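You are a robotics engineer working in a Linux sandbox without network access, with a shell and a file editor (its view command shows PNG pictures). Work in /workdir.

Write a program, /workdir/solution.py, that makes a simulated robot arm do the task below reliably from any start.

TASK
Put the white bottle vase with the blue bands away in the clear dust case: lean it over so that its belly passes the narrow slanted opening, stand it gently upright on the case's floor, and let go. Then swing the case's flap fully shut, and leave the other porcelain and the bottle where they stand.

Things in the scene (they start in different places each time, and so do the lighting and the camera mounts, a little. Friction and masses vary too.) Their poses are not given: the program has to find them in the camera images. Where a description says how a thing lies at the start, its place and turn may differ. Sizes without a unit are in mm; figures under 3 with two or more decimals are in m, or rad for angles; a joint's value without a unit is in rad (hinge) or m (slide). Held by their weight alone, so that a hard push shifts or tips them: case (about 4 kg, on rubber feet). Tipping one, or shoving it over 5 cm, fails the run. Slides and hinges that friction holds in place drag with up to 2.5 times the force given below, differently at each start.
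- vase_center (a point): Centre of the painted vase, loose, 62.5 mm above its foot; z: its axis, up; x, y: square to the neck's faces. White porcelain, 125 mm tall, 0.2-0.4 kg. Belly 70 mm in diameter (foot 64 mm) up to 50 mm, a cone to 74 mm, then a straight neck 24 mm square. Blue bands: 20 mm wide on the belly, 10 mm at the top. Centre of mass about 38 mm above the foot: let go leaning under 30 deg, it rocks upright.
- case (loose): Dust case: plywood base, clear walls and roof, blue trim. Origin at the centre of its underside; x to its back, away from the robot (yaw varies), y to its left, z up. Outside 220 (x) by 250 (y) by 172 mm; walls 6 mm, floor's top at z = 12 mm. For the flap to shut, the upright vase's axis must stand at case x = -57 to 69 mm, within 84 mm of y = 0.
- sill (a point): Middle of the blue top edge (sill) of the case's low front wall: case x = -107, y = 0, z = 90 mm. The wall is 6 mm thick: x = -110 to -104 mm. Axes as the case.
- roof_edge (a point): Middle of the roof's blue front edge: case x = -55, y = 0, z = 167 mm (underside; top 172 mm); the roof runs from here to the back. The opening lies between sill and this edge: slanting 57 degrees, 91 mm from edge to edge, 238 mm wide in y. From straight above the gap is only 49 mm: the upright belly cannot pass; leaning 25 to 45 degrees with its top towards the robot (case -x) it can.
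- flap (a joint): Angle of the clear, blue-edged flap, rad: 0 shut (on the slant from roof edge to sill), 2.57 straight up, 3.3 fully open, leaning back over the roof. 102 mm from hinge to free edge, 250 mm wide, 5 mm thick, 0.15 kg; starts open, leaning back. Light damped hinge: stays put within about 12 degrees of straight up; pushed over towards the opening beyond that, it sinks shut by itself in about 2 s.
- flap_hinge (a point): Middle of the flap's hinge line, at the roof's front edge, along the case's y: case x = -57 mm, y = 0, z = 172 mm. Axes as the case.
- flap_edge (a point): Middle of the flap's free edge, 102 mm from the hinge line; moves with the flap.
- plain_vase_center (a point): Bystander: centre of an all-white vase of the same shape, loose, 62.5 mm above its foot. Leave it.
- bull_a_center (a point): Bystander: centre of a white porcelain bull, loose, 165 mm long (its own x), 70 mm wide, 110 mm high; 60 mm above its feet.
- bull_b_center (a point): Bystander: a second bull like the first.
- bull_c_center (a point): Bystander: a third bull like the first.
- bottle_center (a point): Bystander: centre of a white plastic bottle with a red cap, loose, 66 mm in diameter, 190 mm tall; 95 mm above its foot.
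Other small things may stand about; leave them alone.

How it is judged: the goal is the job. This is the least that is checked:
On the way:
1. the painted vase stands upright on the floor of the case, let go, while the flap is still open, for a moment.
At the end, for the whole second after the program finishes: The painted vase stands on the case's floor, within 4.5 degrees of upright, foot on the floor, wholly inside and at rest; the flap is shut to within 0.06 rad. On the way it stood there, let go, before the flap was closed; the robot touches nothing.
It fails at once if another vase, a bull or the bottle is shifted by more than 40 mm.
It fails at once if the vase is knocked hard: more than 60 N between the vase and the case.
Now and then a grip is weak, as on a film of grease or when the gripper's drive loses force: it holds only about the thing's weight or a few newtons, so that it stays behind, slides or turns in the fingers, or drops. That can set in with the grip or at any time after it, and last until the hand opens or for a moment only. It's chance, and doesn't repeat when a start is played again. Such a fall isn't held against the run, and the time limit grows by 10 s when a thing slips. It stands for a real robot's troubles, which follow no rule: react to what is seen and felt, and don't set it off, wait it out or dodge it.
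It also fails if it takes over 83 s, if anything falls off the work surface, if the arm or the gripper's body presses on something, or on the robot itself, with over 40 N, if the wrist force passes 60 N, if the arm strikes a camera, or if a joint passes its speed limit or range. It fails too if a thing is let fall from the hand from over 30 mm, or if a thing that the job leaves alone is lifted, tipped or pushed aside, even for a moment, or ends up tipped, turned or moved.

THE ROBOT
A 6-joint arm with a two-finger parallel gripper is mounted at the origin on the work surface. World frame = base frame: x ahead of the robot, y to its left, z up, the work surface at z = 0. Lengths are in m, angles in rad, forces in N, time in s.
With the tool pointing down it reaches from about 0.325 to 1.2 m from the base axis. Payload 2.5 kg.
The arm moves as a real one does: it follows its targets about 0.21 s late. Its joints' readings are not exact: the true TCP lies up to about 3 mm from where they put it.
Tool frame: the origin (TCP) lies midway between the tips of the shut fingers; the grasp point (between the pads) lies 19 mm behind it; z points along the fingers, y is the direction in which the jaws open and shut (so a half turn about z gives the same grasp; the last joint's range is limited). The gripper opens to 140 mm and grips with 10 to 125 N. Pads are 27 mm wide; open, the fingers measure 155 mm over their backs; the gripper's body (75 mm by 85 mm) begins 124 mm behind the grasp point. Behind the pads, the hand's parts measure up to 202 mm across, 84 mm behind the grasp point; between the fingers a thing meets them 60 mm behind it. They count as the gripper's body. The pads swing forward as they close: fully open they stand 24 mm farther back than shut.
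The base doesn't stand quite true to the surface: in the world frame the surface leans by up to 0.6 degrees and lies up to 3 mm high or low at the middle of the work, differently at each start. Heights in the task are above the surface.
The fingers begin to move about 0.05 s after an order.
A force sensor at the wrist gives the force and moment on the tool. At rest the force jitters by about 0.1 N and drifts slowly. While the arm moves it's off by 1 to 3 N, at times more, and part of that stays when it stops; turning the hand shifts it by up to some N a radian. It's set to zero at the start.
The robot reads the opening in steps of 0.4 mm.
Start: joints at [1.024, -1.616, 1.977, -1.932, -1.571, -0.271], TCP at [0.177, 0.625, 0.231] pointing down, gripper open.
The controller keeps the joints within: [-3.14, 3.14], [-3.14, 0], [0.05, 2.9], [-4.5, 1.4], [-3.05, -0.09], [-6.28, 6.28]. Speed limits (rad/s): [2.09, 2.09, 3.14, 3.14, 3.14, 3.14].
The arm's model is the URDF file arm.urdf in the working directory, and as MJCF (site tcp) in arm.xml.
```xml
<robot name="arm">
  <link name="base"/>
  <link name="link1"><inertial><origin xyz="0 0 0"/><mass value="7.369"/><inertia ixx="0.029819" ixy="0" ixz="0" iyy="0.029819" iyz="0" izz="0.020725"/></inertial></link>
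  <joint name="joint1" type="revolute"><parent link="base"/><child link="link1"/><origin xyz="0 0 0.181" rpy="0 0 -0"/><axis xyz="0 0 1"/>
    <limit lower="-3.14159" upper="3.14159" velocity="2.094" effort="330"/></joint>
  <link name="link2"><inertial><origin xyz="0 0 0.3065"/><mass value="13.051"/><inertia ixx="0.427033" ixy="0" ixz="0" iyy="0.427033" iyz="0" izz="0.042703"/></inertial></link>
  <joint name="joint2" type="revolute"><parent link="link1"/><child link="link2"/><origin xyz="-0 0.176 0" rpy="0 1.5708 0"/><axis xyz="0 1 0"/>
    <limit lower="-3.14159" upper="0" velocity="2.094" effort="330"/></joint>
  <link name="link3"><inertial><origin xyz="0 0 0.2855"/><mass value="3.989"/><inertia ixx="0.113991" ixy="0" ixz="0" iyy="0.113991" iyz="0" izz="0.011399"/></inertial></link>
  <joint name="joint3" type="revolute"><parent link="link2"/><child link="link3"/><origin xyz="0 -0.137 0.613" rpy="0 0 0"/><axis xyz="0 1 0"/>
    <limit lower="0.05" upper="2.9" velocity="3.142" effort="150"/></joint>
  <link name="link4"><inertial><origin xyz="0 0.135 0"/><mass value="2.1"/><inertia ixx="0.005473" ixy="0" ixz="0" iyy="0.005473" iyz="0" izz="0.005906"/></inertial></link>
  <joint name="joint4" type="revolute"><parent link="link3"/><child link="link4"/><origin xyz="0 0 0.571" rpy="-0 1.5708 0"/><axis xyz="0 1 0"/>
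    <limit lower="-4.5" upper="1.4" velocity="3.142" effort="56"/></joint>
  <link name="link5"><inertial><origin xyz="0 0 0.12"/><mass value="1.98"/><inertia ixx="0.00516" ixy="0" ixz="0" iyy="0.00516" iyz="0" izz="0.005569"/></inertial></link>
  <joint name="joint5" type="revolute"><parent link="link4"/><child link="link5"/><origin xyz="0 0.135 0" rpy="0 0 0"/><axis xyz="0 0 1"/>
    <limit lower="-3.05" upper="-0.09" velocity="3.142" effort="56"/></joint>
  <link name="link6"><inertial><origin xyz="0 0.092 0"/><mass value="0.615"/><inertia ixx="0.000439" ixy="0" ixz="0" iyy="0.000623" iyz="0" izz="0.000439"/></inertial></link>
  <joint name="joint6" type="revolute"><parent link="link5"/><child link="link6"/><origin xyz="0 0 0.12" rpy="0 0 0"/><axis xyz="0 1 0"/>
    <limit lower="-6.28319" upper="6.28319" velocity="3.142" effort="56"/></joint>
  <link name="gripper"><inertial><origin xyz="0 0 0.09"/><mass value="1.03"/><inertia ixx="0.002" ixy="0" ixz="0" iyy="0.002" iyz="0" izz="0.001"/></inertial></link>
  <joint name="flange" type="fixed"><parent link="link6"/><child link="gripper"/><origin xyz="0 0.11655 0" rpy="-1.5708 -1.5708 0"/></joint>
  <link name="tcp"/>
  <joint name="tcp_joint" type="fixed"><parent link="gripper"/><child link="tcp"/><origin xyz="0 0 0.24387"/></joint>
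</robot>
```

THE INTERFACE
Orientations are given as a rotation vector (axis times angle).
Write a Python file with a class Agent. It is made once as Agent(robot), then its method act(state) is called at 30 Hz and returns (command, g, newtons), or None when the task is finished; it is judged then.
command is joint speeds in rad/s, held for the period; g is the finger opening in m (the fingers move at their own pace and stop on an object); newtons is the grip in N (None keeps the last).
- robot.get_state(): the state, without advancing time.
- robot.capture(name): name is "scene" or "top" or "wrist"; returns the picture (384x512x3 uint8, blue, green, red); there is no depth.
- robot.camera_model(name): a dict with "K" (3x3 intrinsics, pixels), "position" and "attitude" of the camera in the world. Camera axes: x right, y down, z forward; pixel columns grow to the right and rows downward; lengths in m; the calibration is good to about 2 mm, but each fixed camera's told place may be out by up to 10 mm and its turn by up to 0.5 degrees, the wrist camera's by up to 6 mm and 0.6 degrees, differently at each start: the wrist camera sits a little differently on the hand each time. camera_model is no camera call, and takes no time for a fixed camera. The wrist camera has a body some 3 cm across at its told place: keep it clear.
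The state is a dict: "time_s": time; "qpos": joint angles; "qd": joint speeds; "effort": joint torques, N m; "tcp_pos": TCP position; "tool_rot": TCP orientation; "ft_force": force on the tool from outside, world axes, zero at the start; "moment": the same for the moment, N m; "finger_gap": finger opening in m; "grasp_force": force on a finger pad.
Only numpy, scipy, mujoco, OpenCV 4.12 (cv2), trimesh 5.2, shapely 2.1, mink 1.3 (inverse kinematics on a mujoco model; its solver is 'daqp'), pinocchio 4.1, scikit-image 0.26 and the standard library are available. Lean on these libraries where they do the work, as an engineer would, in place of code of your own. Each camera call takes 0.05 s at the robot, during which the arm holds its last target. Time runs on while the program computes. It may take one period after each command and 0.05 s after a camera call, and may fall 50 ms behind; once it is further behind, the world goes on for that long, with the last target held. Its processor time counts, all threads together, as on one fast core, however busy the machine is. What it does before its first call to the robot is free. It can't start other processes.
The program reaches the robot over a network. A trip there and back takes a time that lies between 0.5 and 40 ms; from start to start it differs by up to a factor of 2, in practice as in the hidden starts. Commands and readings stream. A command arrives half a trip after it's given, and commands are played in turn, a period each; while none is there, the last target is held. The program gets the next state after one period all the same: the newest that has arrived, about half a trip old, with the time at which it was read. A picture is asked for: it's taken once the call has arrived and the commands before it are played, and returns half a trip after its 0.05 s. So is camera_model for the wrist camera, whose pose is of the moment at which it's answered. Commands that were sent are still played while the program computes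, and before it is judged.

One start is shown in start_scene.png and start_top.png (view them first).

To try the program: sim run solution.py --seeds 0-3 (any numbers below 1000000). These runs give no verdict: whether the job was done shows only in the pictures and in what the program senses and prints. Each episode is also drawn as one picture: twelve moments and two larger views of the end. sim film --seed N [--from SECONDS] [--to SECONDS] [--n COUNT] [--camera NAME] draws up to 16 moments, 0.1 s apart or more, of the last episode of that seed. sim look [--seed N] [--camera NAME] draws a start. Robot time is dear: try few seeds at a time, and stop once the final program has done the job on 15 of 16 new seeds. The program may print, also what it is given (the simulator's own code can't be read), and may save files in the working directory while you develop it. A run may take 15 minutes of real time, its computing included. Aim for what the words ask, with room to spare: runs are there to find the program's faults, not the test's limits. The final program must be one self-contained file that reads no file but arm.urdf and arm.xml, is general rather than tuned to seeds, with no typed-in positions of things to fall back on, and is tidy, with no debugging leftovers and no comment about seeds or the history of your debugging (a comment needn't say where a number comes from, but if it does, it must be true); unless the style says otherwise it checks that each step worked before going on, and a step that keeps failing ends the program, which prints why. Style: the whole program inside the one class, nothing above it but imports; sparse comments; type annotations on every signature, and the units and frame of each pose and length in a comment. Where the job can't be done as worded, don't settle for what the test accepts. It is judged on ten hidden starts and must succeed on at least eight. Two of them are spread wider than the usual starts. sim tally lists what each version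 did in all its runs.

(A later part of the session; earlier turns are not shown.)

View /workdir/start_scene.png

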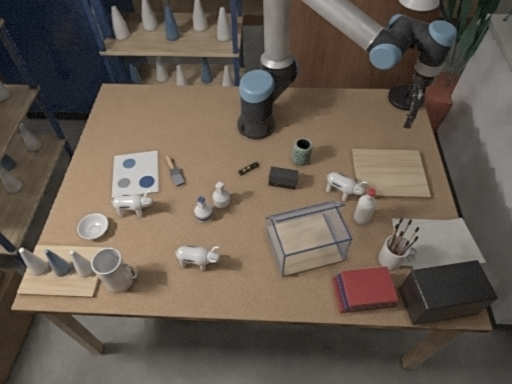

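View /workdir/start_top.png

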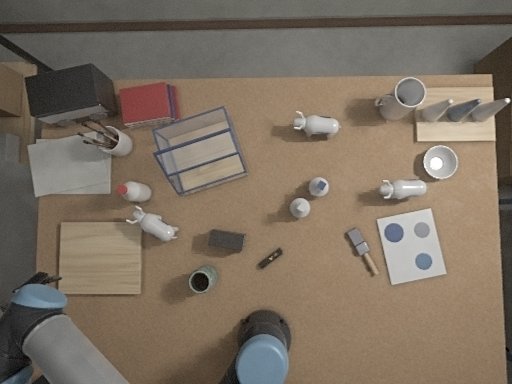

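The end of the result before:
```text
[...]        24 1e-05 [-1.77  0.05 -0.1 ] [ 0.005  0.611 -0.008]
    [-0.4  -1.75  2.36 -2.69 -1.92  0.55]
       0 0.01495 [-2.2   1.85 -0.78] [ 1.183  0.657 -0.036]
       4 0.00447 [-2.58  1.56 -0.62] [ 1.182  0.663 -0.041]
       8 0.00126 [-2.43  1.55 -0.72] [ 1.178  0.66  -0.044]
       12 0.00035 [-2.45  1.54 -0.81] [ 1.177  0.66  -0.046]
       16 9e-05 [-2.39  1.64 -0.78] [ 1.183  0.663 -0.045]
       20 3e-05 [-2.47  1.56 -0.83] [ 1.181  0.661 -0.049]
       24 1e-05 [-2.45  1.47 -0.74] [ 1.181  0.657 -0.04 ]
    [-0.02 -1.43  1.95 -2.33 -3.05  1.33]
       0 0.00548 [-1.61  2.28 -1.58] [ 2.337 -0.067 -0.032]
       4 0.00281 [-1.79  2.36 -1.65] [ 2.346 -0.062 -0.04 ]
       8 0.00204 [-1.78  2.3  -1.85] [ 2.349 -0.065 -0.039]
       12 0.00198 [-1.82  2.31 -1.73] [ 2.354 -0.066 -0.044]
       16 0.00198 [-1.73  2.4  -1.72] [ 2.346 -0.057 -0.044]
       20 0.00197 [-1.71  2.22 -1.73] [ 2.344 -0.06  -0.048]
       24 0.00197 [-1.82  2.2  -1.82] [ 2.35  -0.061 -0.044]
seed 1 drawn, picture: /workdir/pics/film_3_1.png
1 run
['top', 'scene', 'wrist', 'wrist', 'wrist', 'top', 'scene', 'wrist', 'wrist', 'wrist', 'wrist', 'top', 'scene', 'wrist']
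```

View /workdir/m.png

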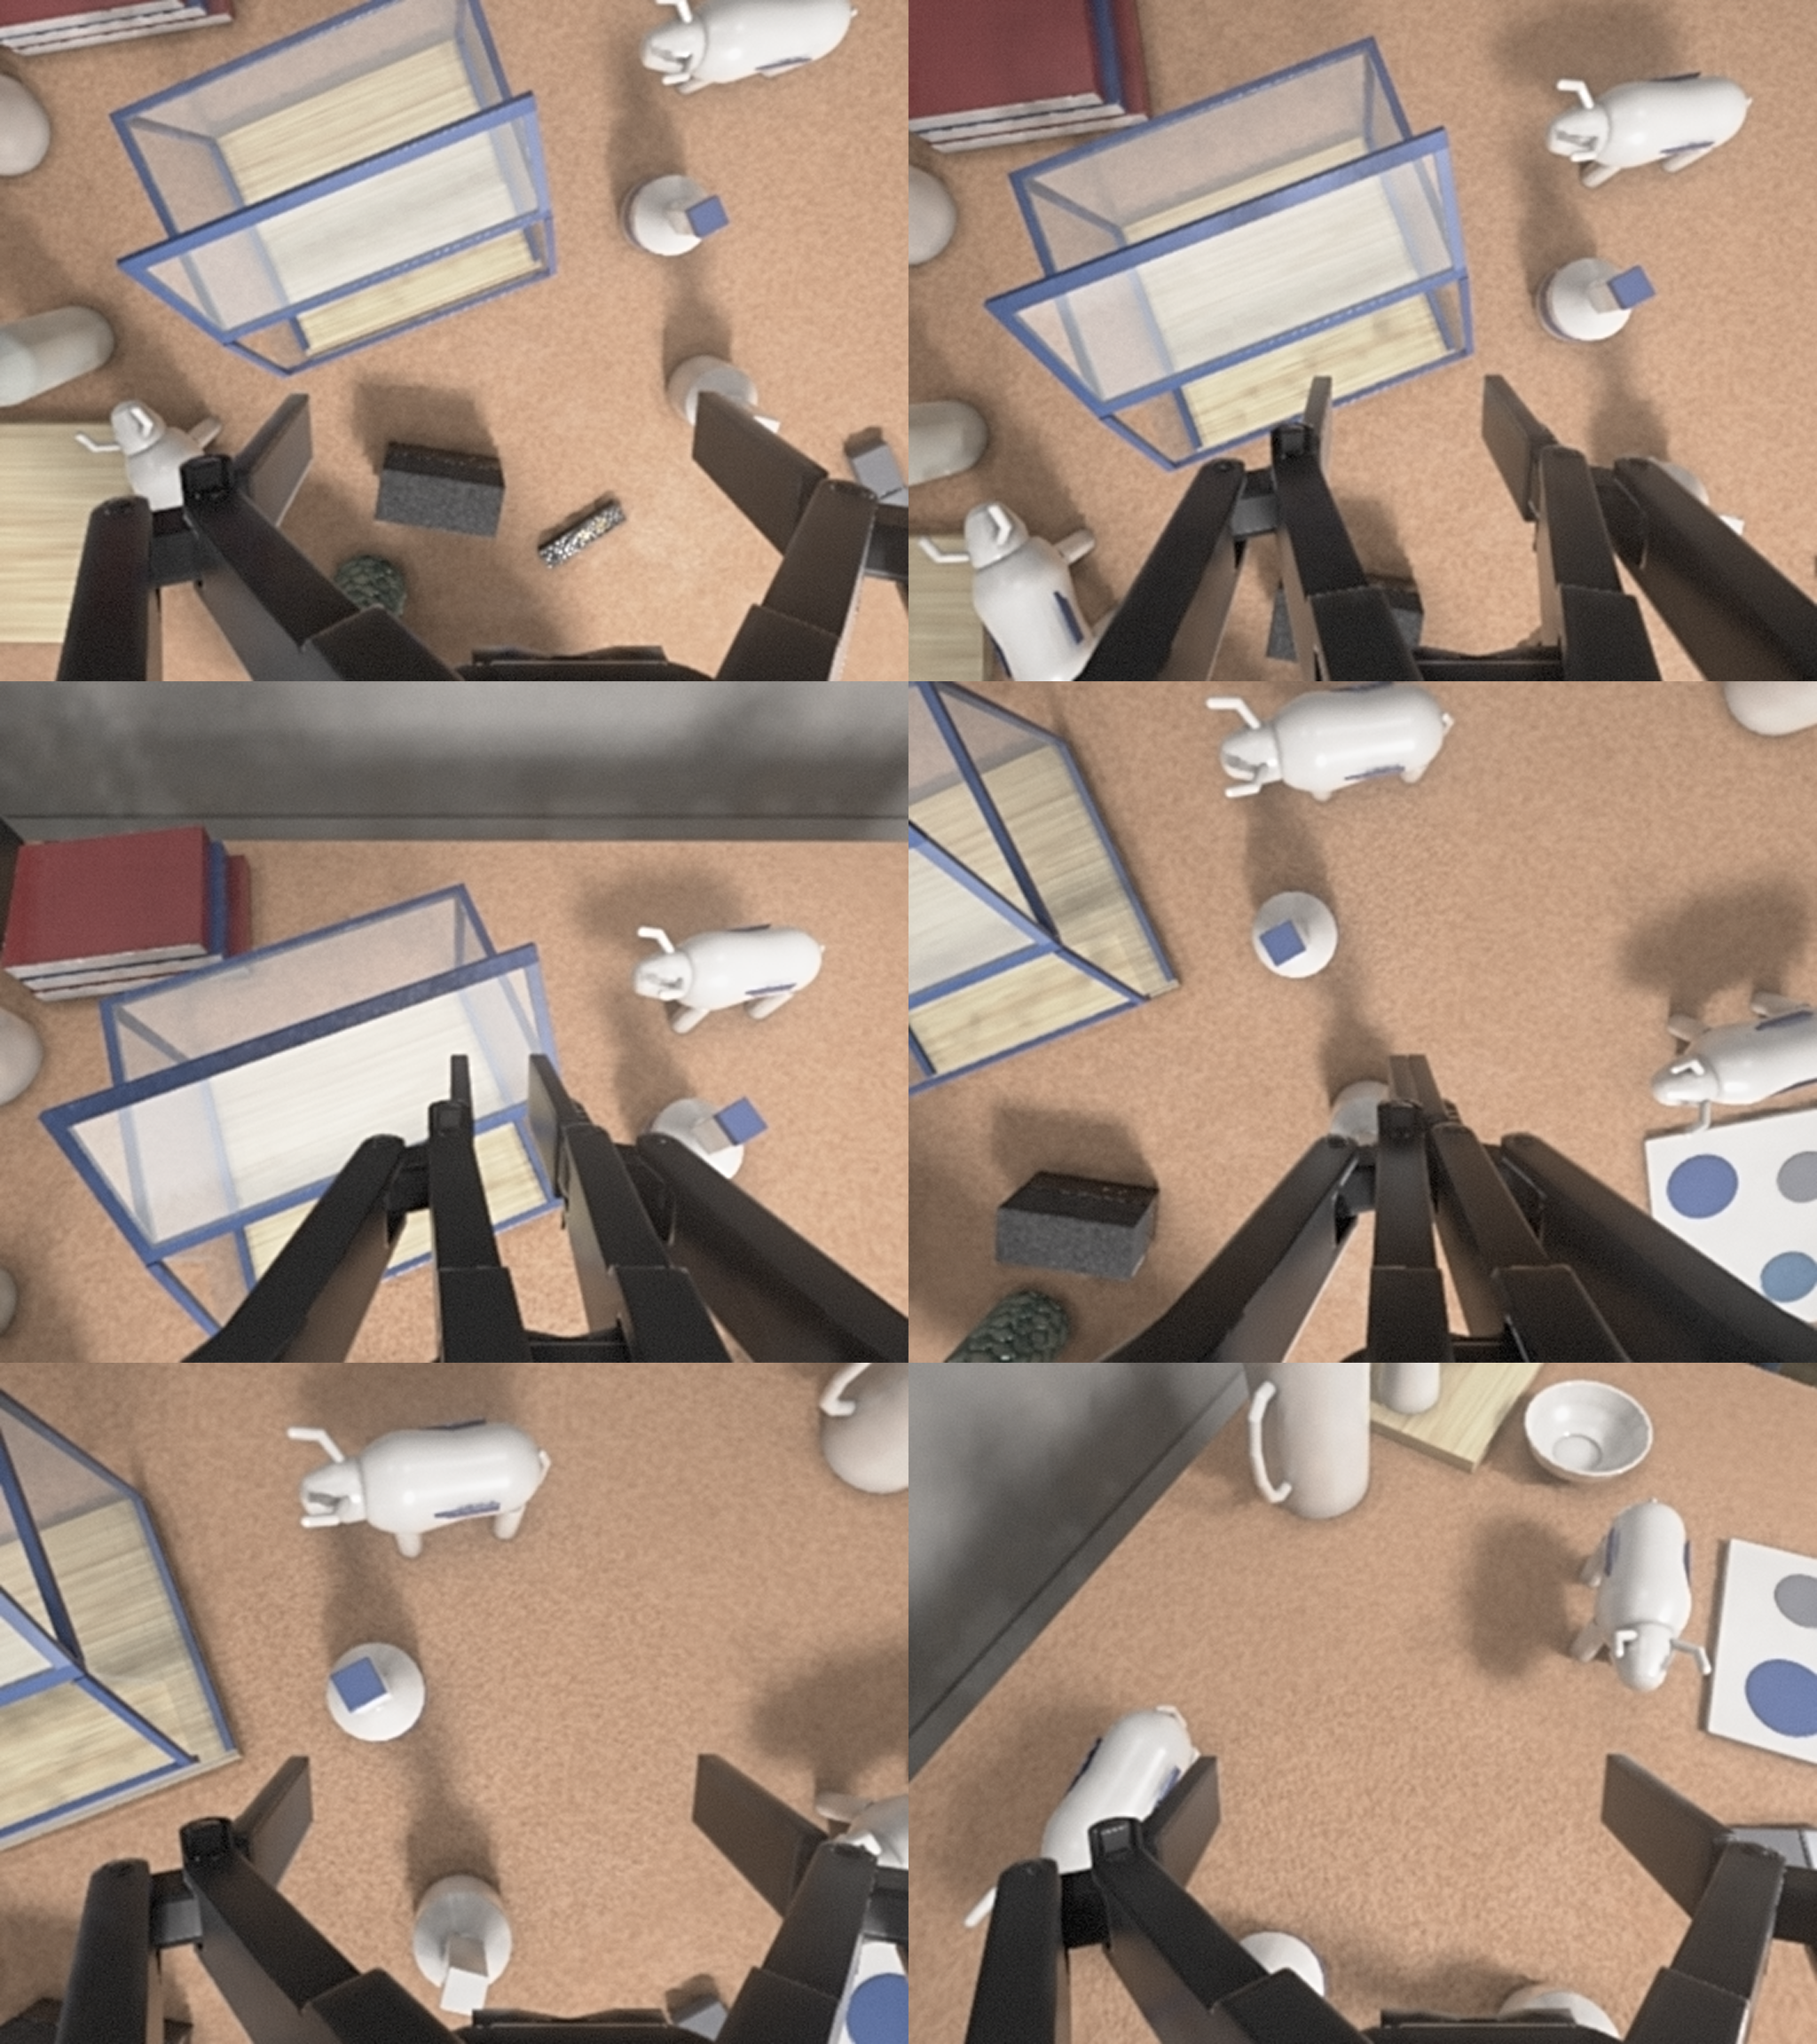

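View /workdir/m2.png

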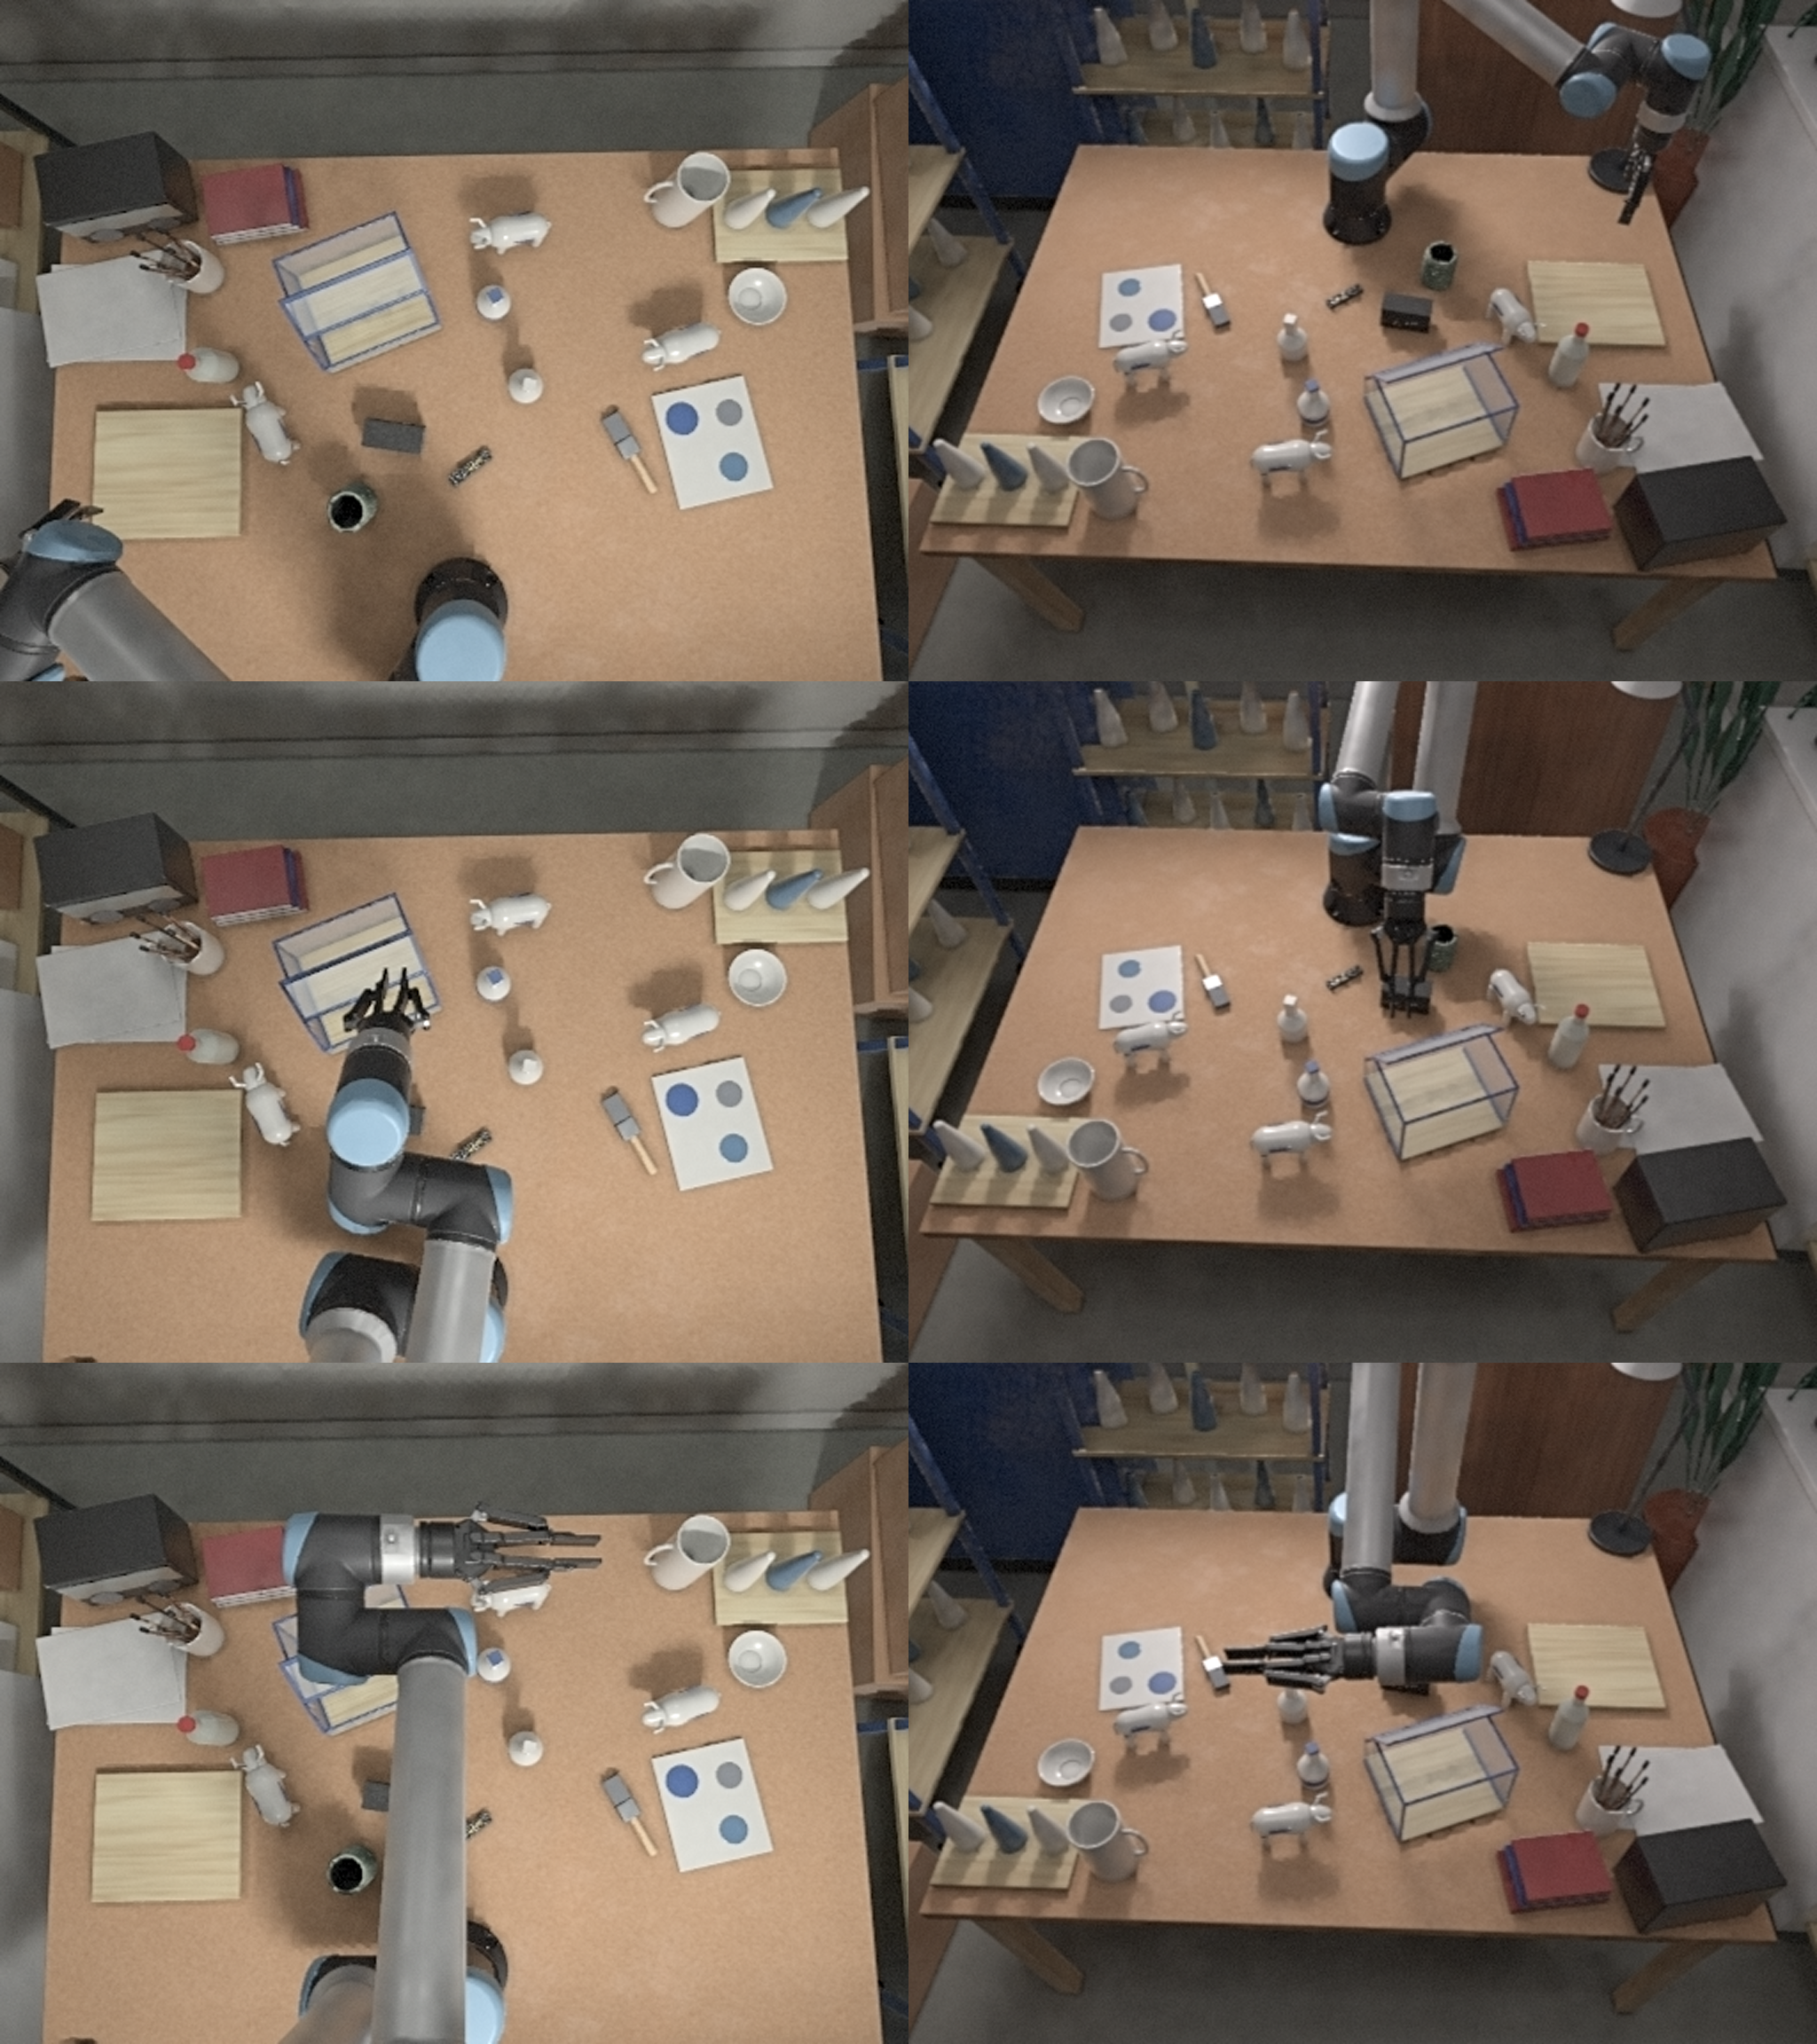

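```bash
cd /workdir; cat > dev/fit0.py <<'E'
import pickle,glob,cv2,numpy as np
from scipy.spatial.transform import Rotation as R
from scipy.optimize import minimize
from scipy.ndimage import map_coordinates
o=pickle.load(open(sorted(glob.glob('dev/d/p1*'))[0],'rb'))
def blue(im):
    f=im.astype(np.float32); return (f[...,0]-f[...,2])/(f[...,0]+f[...,2]+20)
def proj(m,P):
    c=R.from_rotvec(m['attitude']).inv().apply(P-m['position']); u=c@m['K'].T; return u[:,:2]/u[:,2:]
def segs(a=3.3):
    d=np.radians(237)-a; e=(-57+102*np.cos(d),172+102*np.sin(d))
    S=[]
    for y in(-125,125):
        S+=[((-110,y,90),(-55,y,172)),((-55,y,172),(110,y,172)),((110,y,172),(110,y,12)),((-110,y,12),(-110,y,90)),((-57,y,172),(e[0],y,e[1])),((-110,y,0),(110,y,0))]
    for x,z in((-110,90),(-104,90),(-55,167),(110,172),e,(-110,0)): S.append(((x,-125,z),(x,125,z)))
    return np.array(S)/1000
def T(p,P): return R.from_euler('z',p[2]).apply(P)+[p[0],p[1],0]
S=segs(); P=np.vstack([np.linspace(a,b,20) for a,b in S if a[2]>0])
def cost(p,idx,sg):
    c=0
    for i in idx:
        u=proj(o[i][2],T(p,P)); c-=map_coordinates(B[i],u.T[::-1],order=1).sum()
    return c
p=[.66,.14,.4]
for sg in(8,4,2):
    B={i:cv2.GaussianBlur(np.clip(blue(o[i][1]),0,.2),(0,0),sg) for i in range(len(o))}
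    p=minimize(cost,p,args=([0,3,4] if sg>5 else [3,4,7],sg),method='Nelder-Mead').x; print(p)
ims=[]
for i in(4,7,8,9):
    im=cv2.resize(o[i][1],None,fx=3,fy=3,interpolation=cv2.INTER_CUBIC)
    for s in S:
        u=(proj(o[i][2],T(p,s))+.5)*3-.5; cv2.line(im,tuple((u[0]*16).astype(int)),tuple((u[1]*16).astype(int)),(0,255,0),1,cv2.LINE_AA,4)
    ims.append(im[:900,:1000])
cv2.imwrite('m.png',np.vstack([np.hstack(ims[:2]),np.hstack(ims[2:])]))
cv2.imwrite('m2.png',np.vstack([np.hstack([np.clip(128+400*blue(o[i][1]),0,255) for i in r]) for r in((0,1,3),(4,7,8))]))
E
python3 dev/fit0.py
```

View /workdir/m.png

View /workdir/m2.png

```text
[0.62654142 0.19176175 0.34764228]
[0.62619026 0.18797478 0.35538473]
[0.62595702 0.18724446 0.35372912]
[ WARN:0@1.010] global loadsave.cpp:1063 imwrite_ Unsupported depth image for selected encoder is fallbacked to CV_8U.
```

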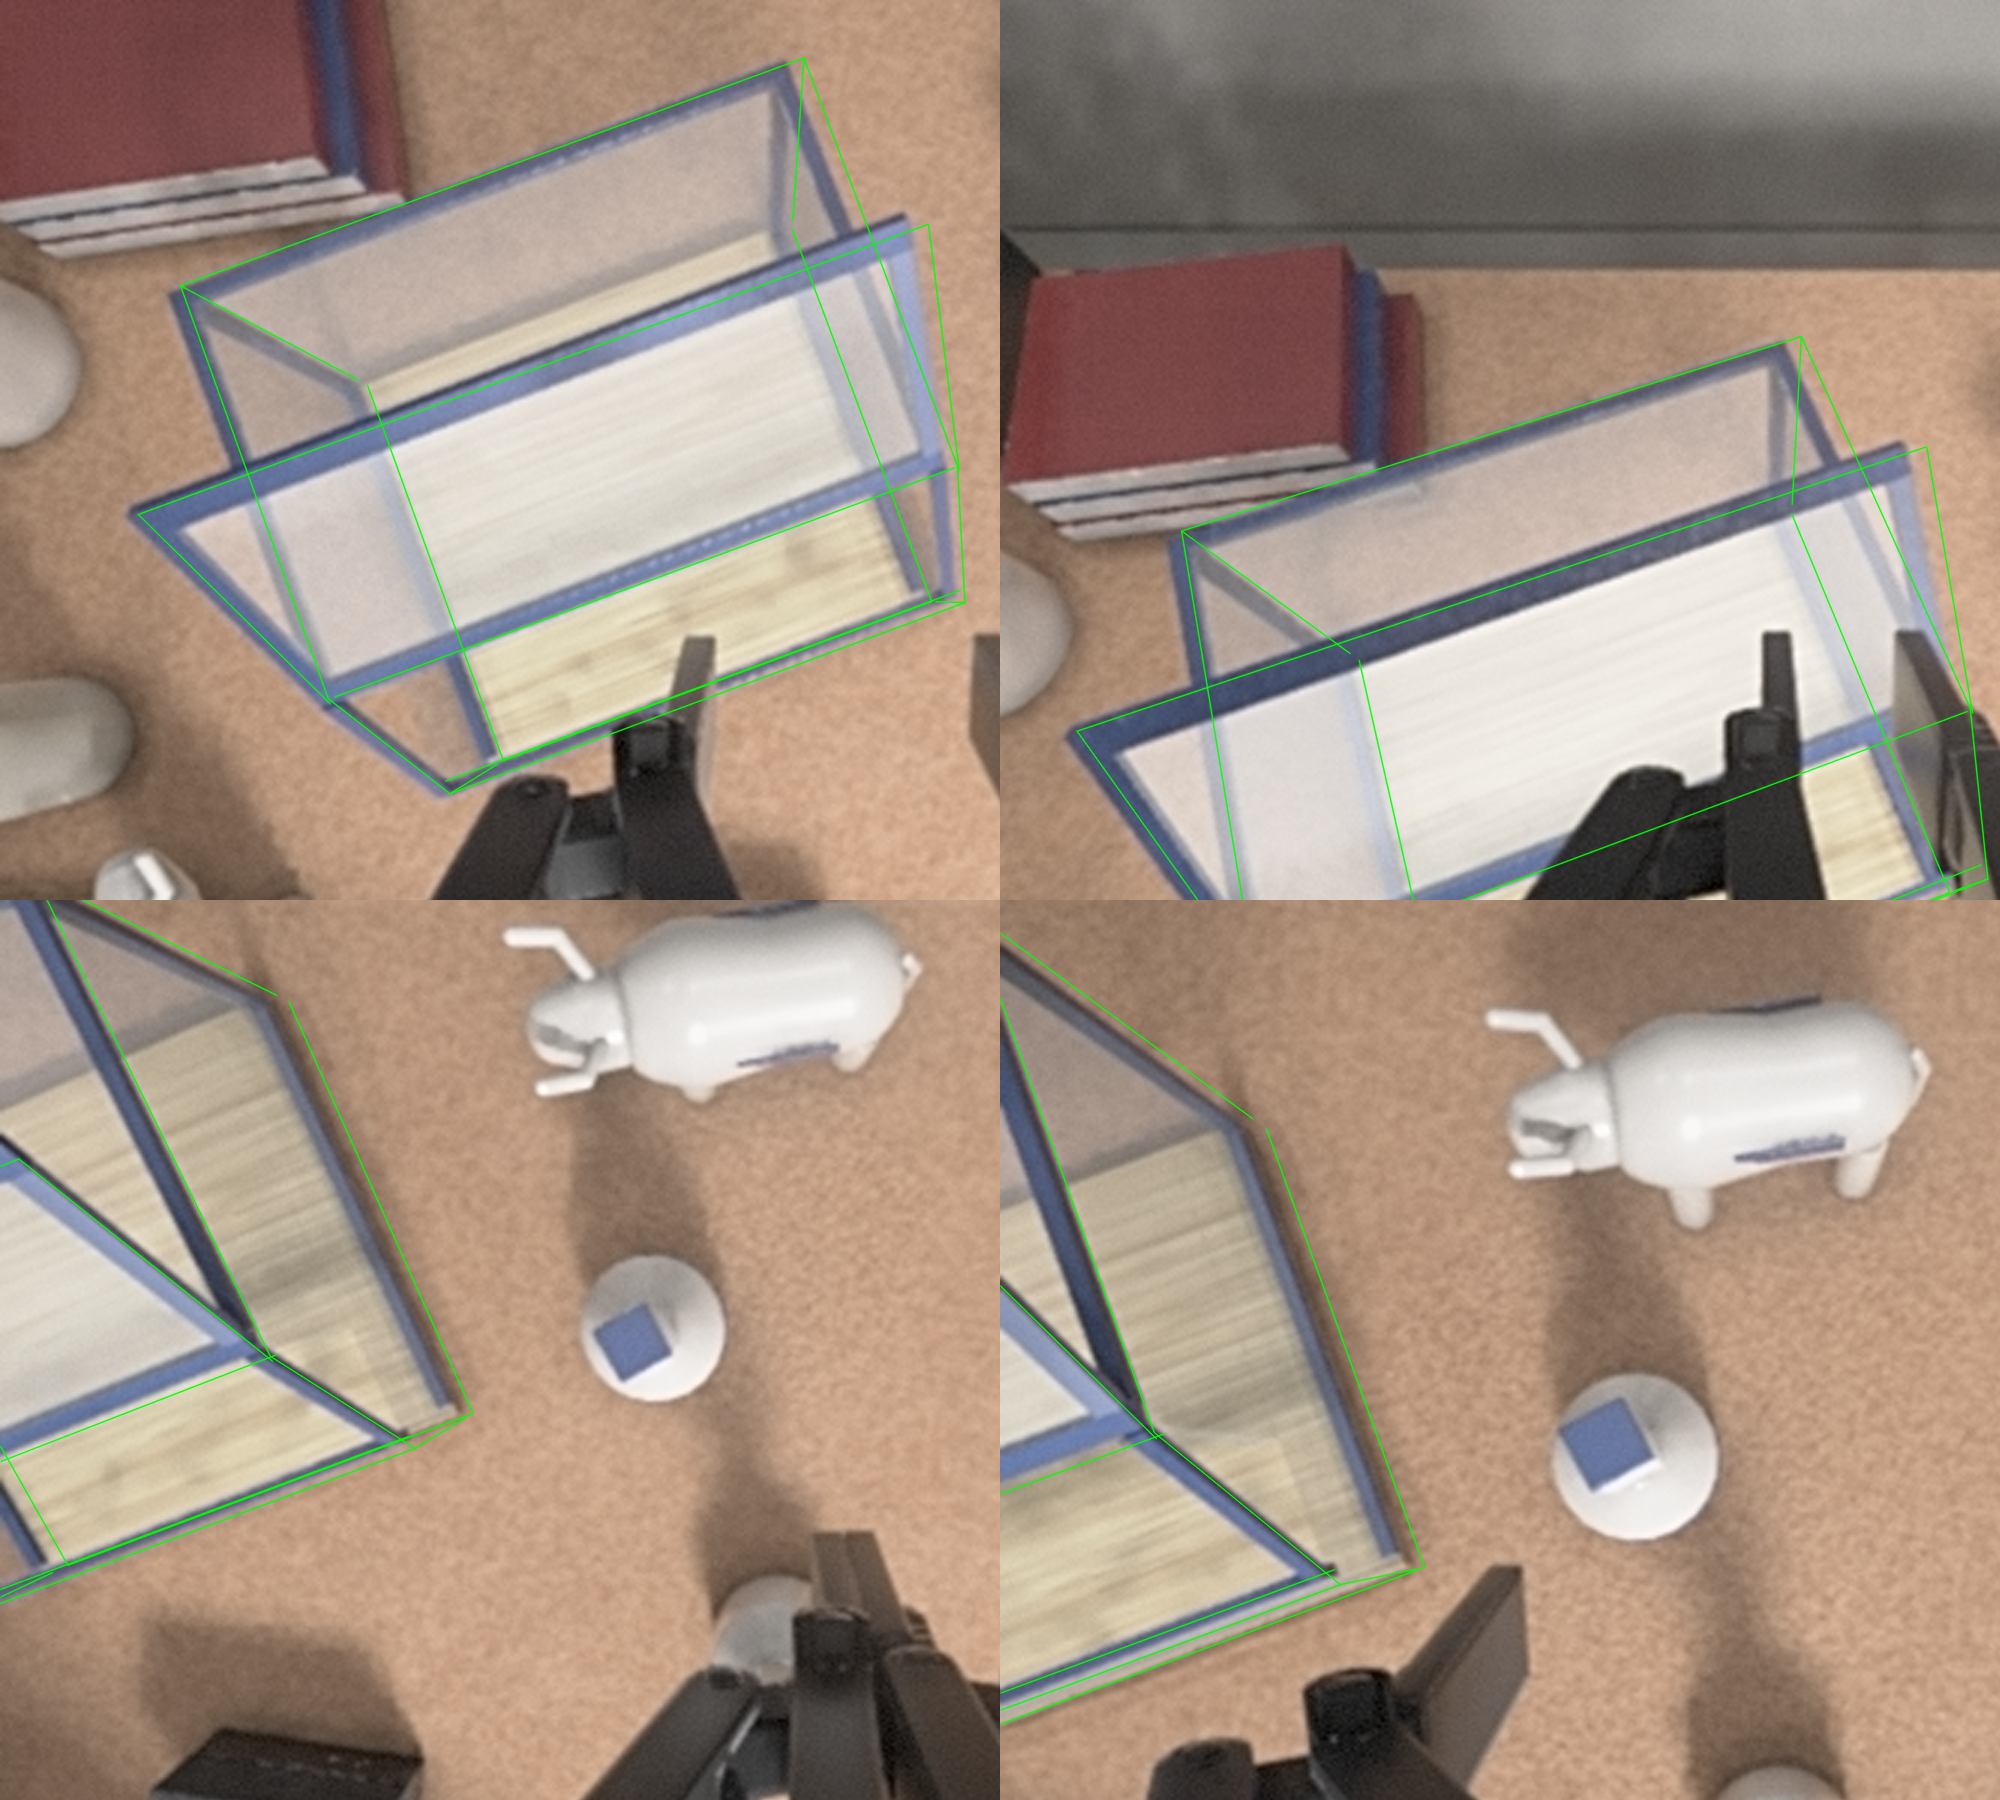

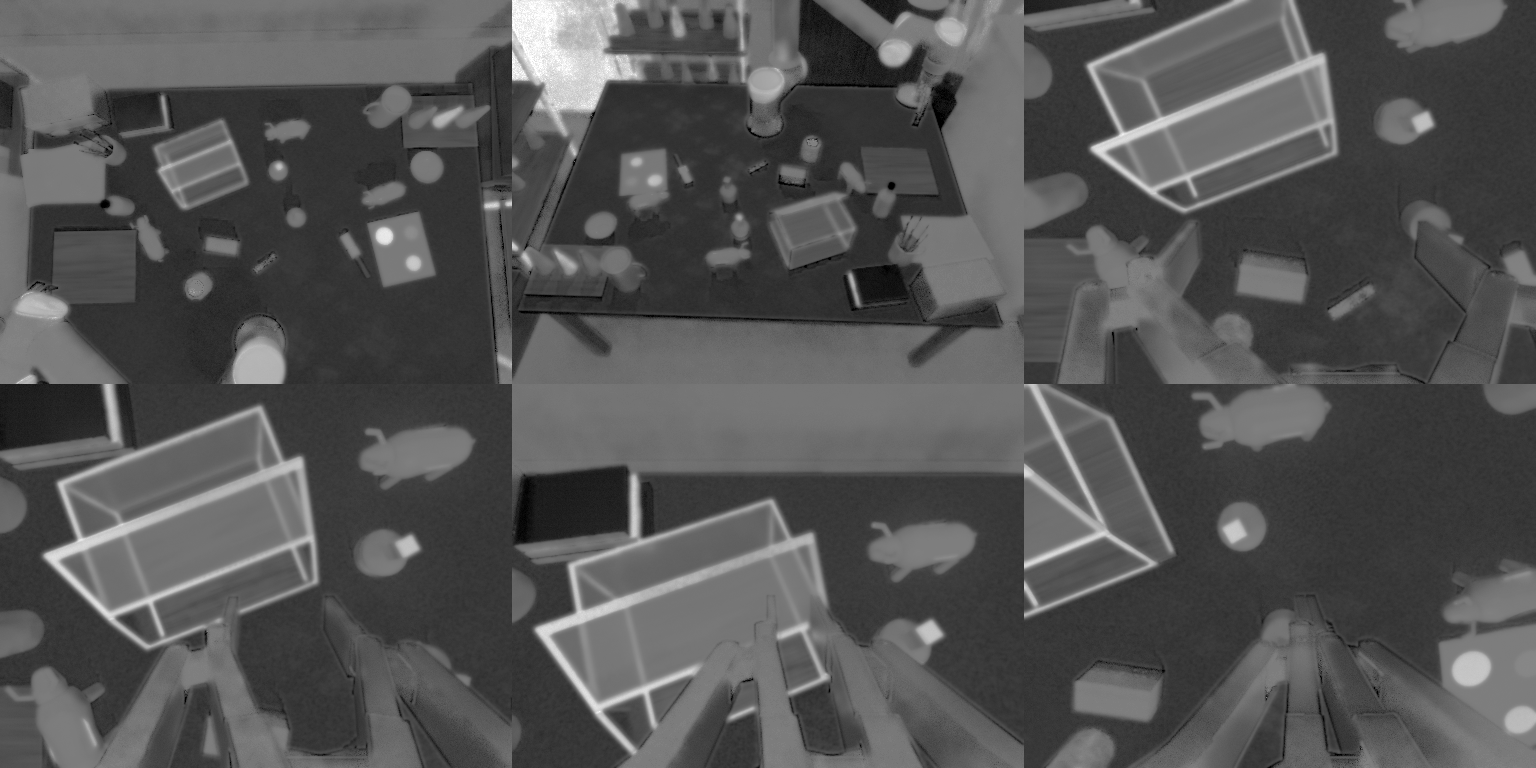

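```bash
cd /workdir; cat > dev/kin.py <<'E'
import numpy as np, mujoco
from scipy.spatial.transform import Rotation as R
sp=mujoco.MjSpec.from_file('arm.xml')
caps={'world':[((0,0,0),(0,0,.21),.085)],
'link2':[((0,-.13,0),(0,.03,0),.078),((0,0,0),(0,0,.6),.06)],
'link3':[((0,.015,0),(0,.145,0),.058),((0,0,.01),(0,0,.57),.043)],
'link4':[((0,-.03,0),(0,.13,0),.046)],
'link5':[((0,0,-.03),(0,0,.13),.046),((0,-.01,.12),(0,.066,.12),.046)],
'gripper':[((0,0,-.03),(0,0,.08),.047)]}
for b,l in caps.items():
    for k,(a,c,r) in enumerate(l): sp.body(b).add_geom(name=f'{b}_{k}',type=mujoco.mjtGeom.mjGEOM_CAPSULE,fromto=[*a,*c],size=[r,0,0])
m=sp.compile(); d=mujoco.MjData(m)
def ik(p,Rm,q):
    q=q.copy()
    for i in range(100):
        d.qpos[:]=q; mujoco.mj_kinematics(m,d); mujoco.mj_comPos(m,d)
        J=np.zeros((6,6)); mujoco.mj_jacSite(m,d,J[:3],J[3:],0)
        e=np.r_[p-d.site_xpos[0],R.from_matrix(Rm@d.site_xmat[0].reshape(3,3).T).as_rotvec()]
        if np.linalg.norm(e)<1e-5: return q
        dq=np.linalg.solve(J.T@J+1e-5*np.eye(6),J.T@e); q+=dq*min(1,.2/np.abs(dq).max())
def clear():
    r=[(mujoco.mj_geomDistance(m,d,m.geom(a).id,m.geom(b).id,1,None),a,b) for a in('world_0','link2_0','link2_1') for b in('link4_0','link5_0','link5_1','gripper_0')]
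    r+=[(mujoco.mj_geomDistance(m,d,m.geom(a).id,m.geom(b).id,1,None),a,b) for a in('world_0','link2_0') for b in('link3_1',)]
    return min(r)
if __name__=='__main__':
  for c in[(.626,.19,20),(.63,.07,-8),(.62,.2,-12),(.6,.05,15),(.6,.05,-20),(.66,.1,0)]:
    for y in(-.05,0,.05):
        print(c,y)
        q=np.array([0,-1.8,2,-1.8,-1.57,0.])
        for al in(40,45,50,55,60,65,70):
            Rc=R.from_euler('z',c[2],degrees=True)
            Rm=(Rc*R.from_euler('y',180-al,degrees=True)*R.from_euler('z',180,degrees=True)).as_matrix()
            G=Rc.apply([-.125,y,.21])+[c[0],c[1],0]
            q=ik(G+.019*Rm[:,2],Rm,q)
            if q is None: break
            cl=clear()
            if cl[0]<.07: print('   ',al,q.round(2),round(cl[0],3),cl[1:],'z4',d.body('link4').xpos.round(2))
            if cl[0]<0: break
E
python3 dev/kin.py
```

```text
(0.626, 0.19, 20) -0.05
    50 [-0.63 -2.19  2.78 -2.75 -0.88 -0.77] 0.063 ('world_0', 'link4_0') z4 [ 0.12 -0.04  0.36]
    55 [-0.71 -2.2   2.84 -2.83 -0.78 -0.79] 0.03 ('world_0', 'link4_0') z4 [ 0.1  -0.03  0.34]
    60 [-0.78 -2.18  2.9  -2.92 -0.67 -0.82] -0.003 ('world_0', 'link4_0') z4 [ 0.08 -0.03  0.31]
(0.626, 0.19, 20) 0
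    50 [-0.49 -2.2   2.8  -2.85 -0.97 -0.62] 0.052 ('world_0', 'link4_0') z4 [ 0.12 -0.02  0.35]
    55 [-0.56 -2.2   2.86 -2.95 -0.87 -0.63] 0.017 ('world_0', 'link4_0') z4 [ 0.1  -0.02  0.33]
    60 [-0.64 -2.17  2.92 -3.09 -0.77 -0.65] -0.017 ('world_0', 'link4_0') z4 [ 0.08 -0.01  0.3 ]
(0.626, 0.19, 20) 0.05
    50 [-0.31 -2.16  2.81 -2.97 -1.08 -0.46] 0.048 ('world_0', 'link4_0') z4 [0.12 0.   0.35]
    55 [-0.37 -2.14  2.87 -3.12 -1.   -0.46] 0.014 ('link2_0', 'link5_0') z4 [0.1  0.   0.32]
    60 [-0.43 -2.08  2.93 -3.31 -0.91 -0.46] -0.021 ('link2_0', 'link5_0') z4 [0.09 0.   0.29]
(0.63, 0.07, -8) -0.05
    45 [-0.43 -2.2   2.77 -2.9  -1.37 -0.21] 0.068 ('world_0', 'link4_0') z4 [ 0.12 -0.01  0.37]
    50 [-0.46 -2.19  2.83 -3.05 -1.32 -0.21] 0.034 ('world_0', 'link4_0') z4 [ 0.11 -0.01  0.34]
    55 [-0.5  -2.15  2.89 -3.24 -1.28 -0.21] 0.001 ('link2_0', 'link5_0') z4 [ 0.09 -0.01  0.31]
    60 [-0.54 -2.06  2.95 -3.47 -1.23 -0.21] -0.032 ('link2_0', 'link5_0') z4 [ 0.08 -0.    0.28]
(0.63, 0.07, -8) 0
    50 [-0.22 -2.05  2.79 -3.19 -1.51 -0.05] 0.055 ('link2_0', 'link5_0') z4 [0.14 0.01 0.34]
    55 [-0.22 -1.97  2.85 -3.4  -1.5  -0.05] 0.026 ('link2_0', 'link5_0') z4 [0.13 0.01 0.31]
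    60 [-0.23 -1.85  2.89 -3.66 -1.49 -0.05] 0.001 ('link2_0', 'link5_0') z4 [0.12 0.01 0.28]
    65 [-0.24 -1.66  2.93 -3.98 -1.48 -0.04] -0.018 ('link2_0', 'link5_0') z4 [0.12 0.01 0.25]
(0.63, 0.07, -8) 0.05
    55 [ 0.01 -1.84  2.79 -3.47 -1.69  0.08] 0.058 ('link2_0', 'link5_0') z4 [0.17 0.04 0.31]
    60 [ 0.02 -1.73  2.83 -3.72 -1.71  0.08] 0.04 ('link2_0', 'link5_0') z4 [0.16 0.04 0.28]
    65 [ 0.03 -1.57  2.86 -3.99 -1.72  0.07] 0.028 ('link2_0', 'link5_0') z4 [0.16 0.04 0.25]
    70 [ 0.04 -1.38  2.87 -4.28 -1.74  0.06] 0.026 ('link2_0', 'link5_0') z4 [0.16 0.05 0.21]
(0.62, 0.2, -12) -0.05
    60 [ 0.28 -1.68  2.78 -3.67 -1.99  0.26] 0.066 ('link2_0', 'link5_0') z4 [0.17 0.09 0.28]
    65 [ 0.31 -1.53  2.8  -3.92 -2.04  0.24] 0.059 ('link2_0', 'link5_0') z4 [0.17 0.1  0.25]
    70 [ 0.33 -1.37  2.81 -4.18 -2.08  0.2 ] 0.061 ('link2_0', 'link5_0') z4 [0.17 0.1  0.22]
(0.62, 0.2, -12) 0
(0.62, 0.2, -12) 0.05
(0.6, 0.05, 15) -0.05
    55 [-1.23 -2.52  2.78 -1.95 -0.62 -1.43] 0.058 ('world_0', 'link4_0') z4 [ 0.05 -0.04  0.39]
    60 [-1.32 -2.6   2.8  -1.75 -0.52 -1.6 ] 0.046 ('world_0', 'link4_0') z4 [ 0.05 -0.02  0.38]
    65 [-1.42 -2.66  2.81 -1.49 -0.45 -1.82] 0.042 ('world_0', 'link4_0') z4 [ 0.04 -0.02  0.38]
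    70 [-1.5  -2.67  2.81 -1.22 -0.4  -2.09] 0.042 ('link2_0', 'gripper_0') z4 [ 0.04 -0.02  0.38]
(0.6, 0.05, 15) 0
    50 [-1.06 -2.59  2.78 -2.03 -0.73 -1.2 ] 0.059 ('world_0', 'link4_0') z4 [ 0.05 -0.01  0.4 ]
    55 [-1.19 -2.72  2.8  -1.82 -0.62 -1.37] 0.046 ('world_0', 'link4_0') z4 [0.04 0.01 0.39]
    60 [-1.33 -2.85  2.8  -1.49 -0.52 -1.61] 0.045 ('world_0', 'link4_0') z4 [0.03 0.03 0.39]
    65 [-1.48 -2.93  2.78 -1.07 -0.47 -1.96] 0.031 ('link2_0', 'gripper_0') z4 [0.04 0.04 0.4 ]
    70 [-1.65 -2.93  2.76 -0.66 -0.48 -2.37] 0.002 ('link2_0', 'gripper_0') z4 [0.04 0.03 0.41]
(0.6, 0.05, 15) 0.05
    45 [-0.83 -2.56  2.77 -2.21 -0.89 -0.93] 0.066 ('world_0', 'link4_0') z4 [ 0.06 -0.01  0.4 ]
    50 [-0.96 -2.7   2.8  -2.06 -0.77 -1.06] 0.044 ('world_0', 'link4_0') z4 [0.04 0.01 0.38]
    55 [-1.12 -2.89  2.82 -1.75 -0.64 -1.25] 0.036 ('world_0', 'link4_0') z4 [0.02 0.04 0.38]
    60 [-1.35 -3.09  2.78 -1.18 -0.53 -1.65] 0.038 ('link2_0', 'gripper_0') z4 [0.02 0.08 0.39]
(0.6, 0.05, -20) -0.05
    45 [-0.2  -2.19  2.77 -2.93 -1.67  0.1 ] 0.068 ('world_0', 'link4_0') z4 [0.13 0.01 0.37]
    50 [-0.19 -2.14  2.82 -3.12 -1.69  0.1 ] 0.039 ('link2_0', 'link5_0') z4 [0.12 0.02 0.34]
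    55 [-0.17 -2.06  2.87 -3.34 -1.72  0.1 ] 0.011 ('link2_0', 'link5_0') z4 [0.11 0.02 0.31]
    60 [-0.15 -1.91  2.92 -3.61 -1.74  0.1 ] -0.012 ('link2_0', 'link5_0') z4 [0.11 0.02 0.28]
(0.6, 0.05, -20) 0
    55 [ 0.06 -1.88  2.8  -3.41 -1.91  0.25] 0.052 ('link2_0', 'link5_0') z4 [0.16 0.05 0.31]
    60 [ 0.09 -1.75  2.83 -3.66 -1.95  0.23] 0.035 ('link2_0', 'link5_0') z4 [0.15 0.05 0.28]
    65 [ 0.12 -1.58  2.86 -3.93 -1.99  0.21] 0.026 ('link2_0', 'link5_0') z4 [0.15 0.06 0.25]
    70 [ 0.15 -1.39  2.87 -4.23 -2.03  0.18] 0.027 ('link2_0', 'link5_0') z4 [0.16 0.06 0.22]
(0.6, 0.05, -20) 0.05
(0.66, 0.1, 0) -0.05
    50 [-0.5  -2.08  2.79 -3.1  -1.2  -0.33] 0.056 ('link2_0', 'link5_0') z4 [ 0.14 -0.03  0.34]
    55 [-0.54 -2.03  2.85 -3.28 -1.14 -0.33] 0.023 ('link2_0', 'link5_0') z4 [ 0.12 -0.03  0.31]
    60 [-0.59 -1.93  2.91 -3.51 -1.07 -0.32] -0.009 ('link2_0', 'link5_0') z4 [ 0.11 -0.02  0.28]
(0.66, 0.1, 0) 0
    50 [-0.29 -2.    2.77 -3.2  -1.35 -0.19] 0.067 ('link2_0', 'link5_0') z4 [ 0.16 -0.01  0.34]
    55 [-0.31 -1.93  2.83 -3.4  -1.31 -0.18] 0.037 ('link2_0', 'link5_0') z4 [ 0.15 -0.01  0.31]
    60 [-0.34 -1.82  2.88 -3.65 -1.28 -0.17] 0.011 ('link2_0', 'link5_0') z4 [ 0.14 -0.01  0.28]
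    65 [-0.37 -1.65  2.92 -3.95 -1.24 -0.16] -0.009 ('link2_0', 'link5_0') z4 [ 0.13 -0.01  0.25]
(0.66, 0.1, 0) 0.05
    55 [-0.1  -1.84  2.79 -3.48 -1.49 -0.06] 0.06 ('link2_0', 'link5_0') z4 [0.17 0.02 0.31]
    60 [-0.1  -1.73  2.83 -3.72 -1.48 -0.05] 0.039 ('link2_0', 'link5_0') z4 [0.17 0.02 0.28]
    65 [-0.11 -1.58  2.86 -3.99 -1.47 -0.05] 0.025 ('link2_0', 'link5_0') z4 [0.16 0.02 0.25]
    70 [-0.12 -1.39  2.88 -4.29 -1.46 -0.04] 0.02 ('link2_0', 'link5_0') z4 [0.16 0.02 0.21]
```

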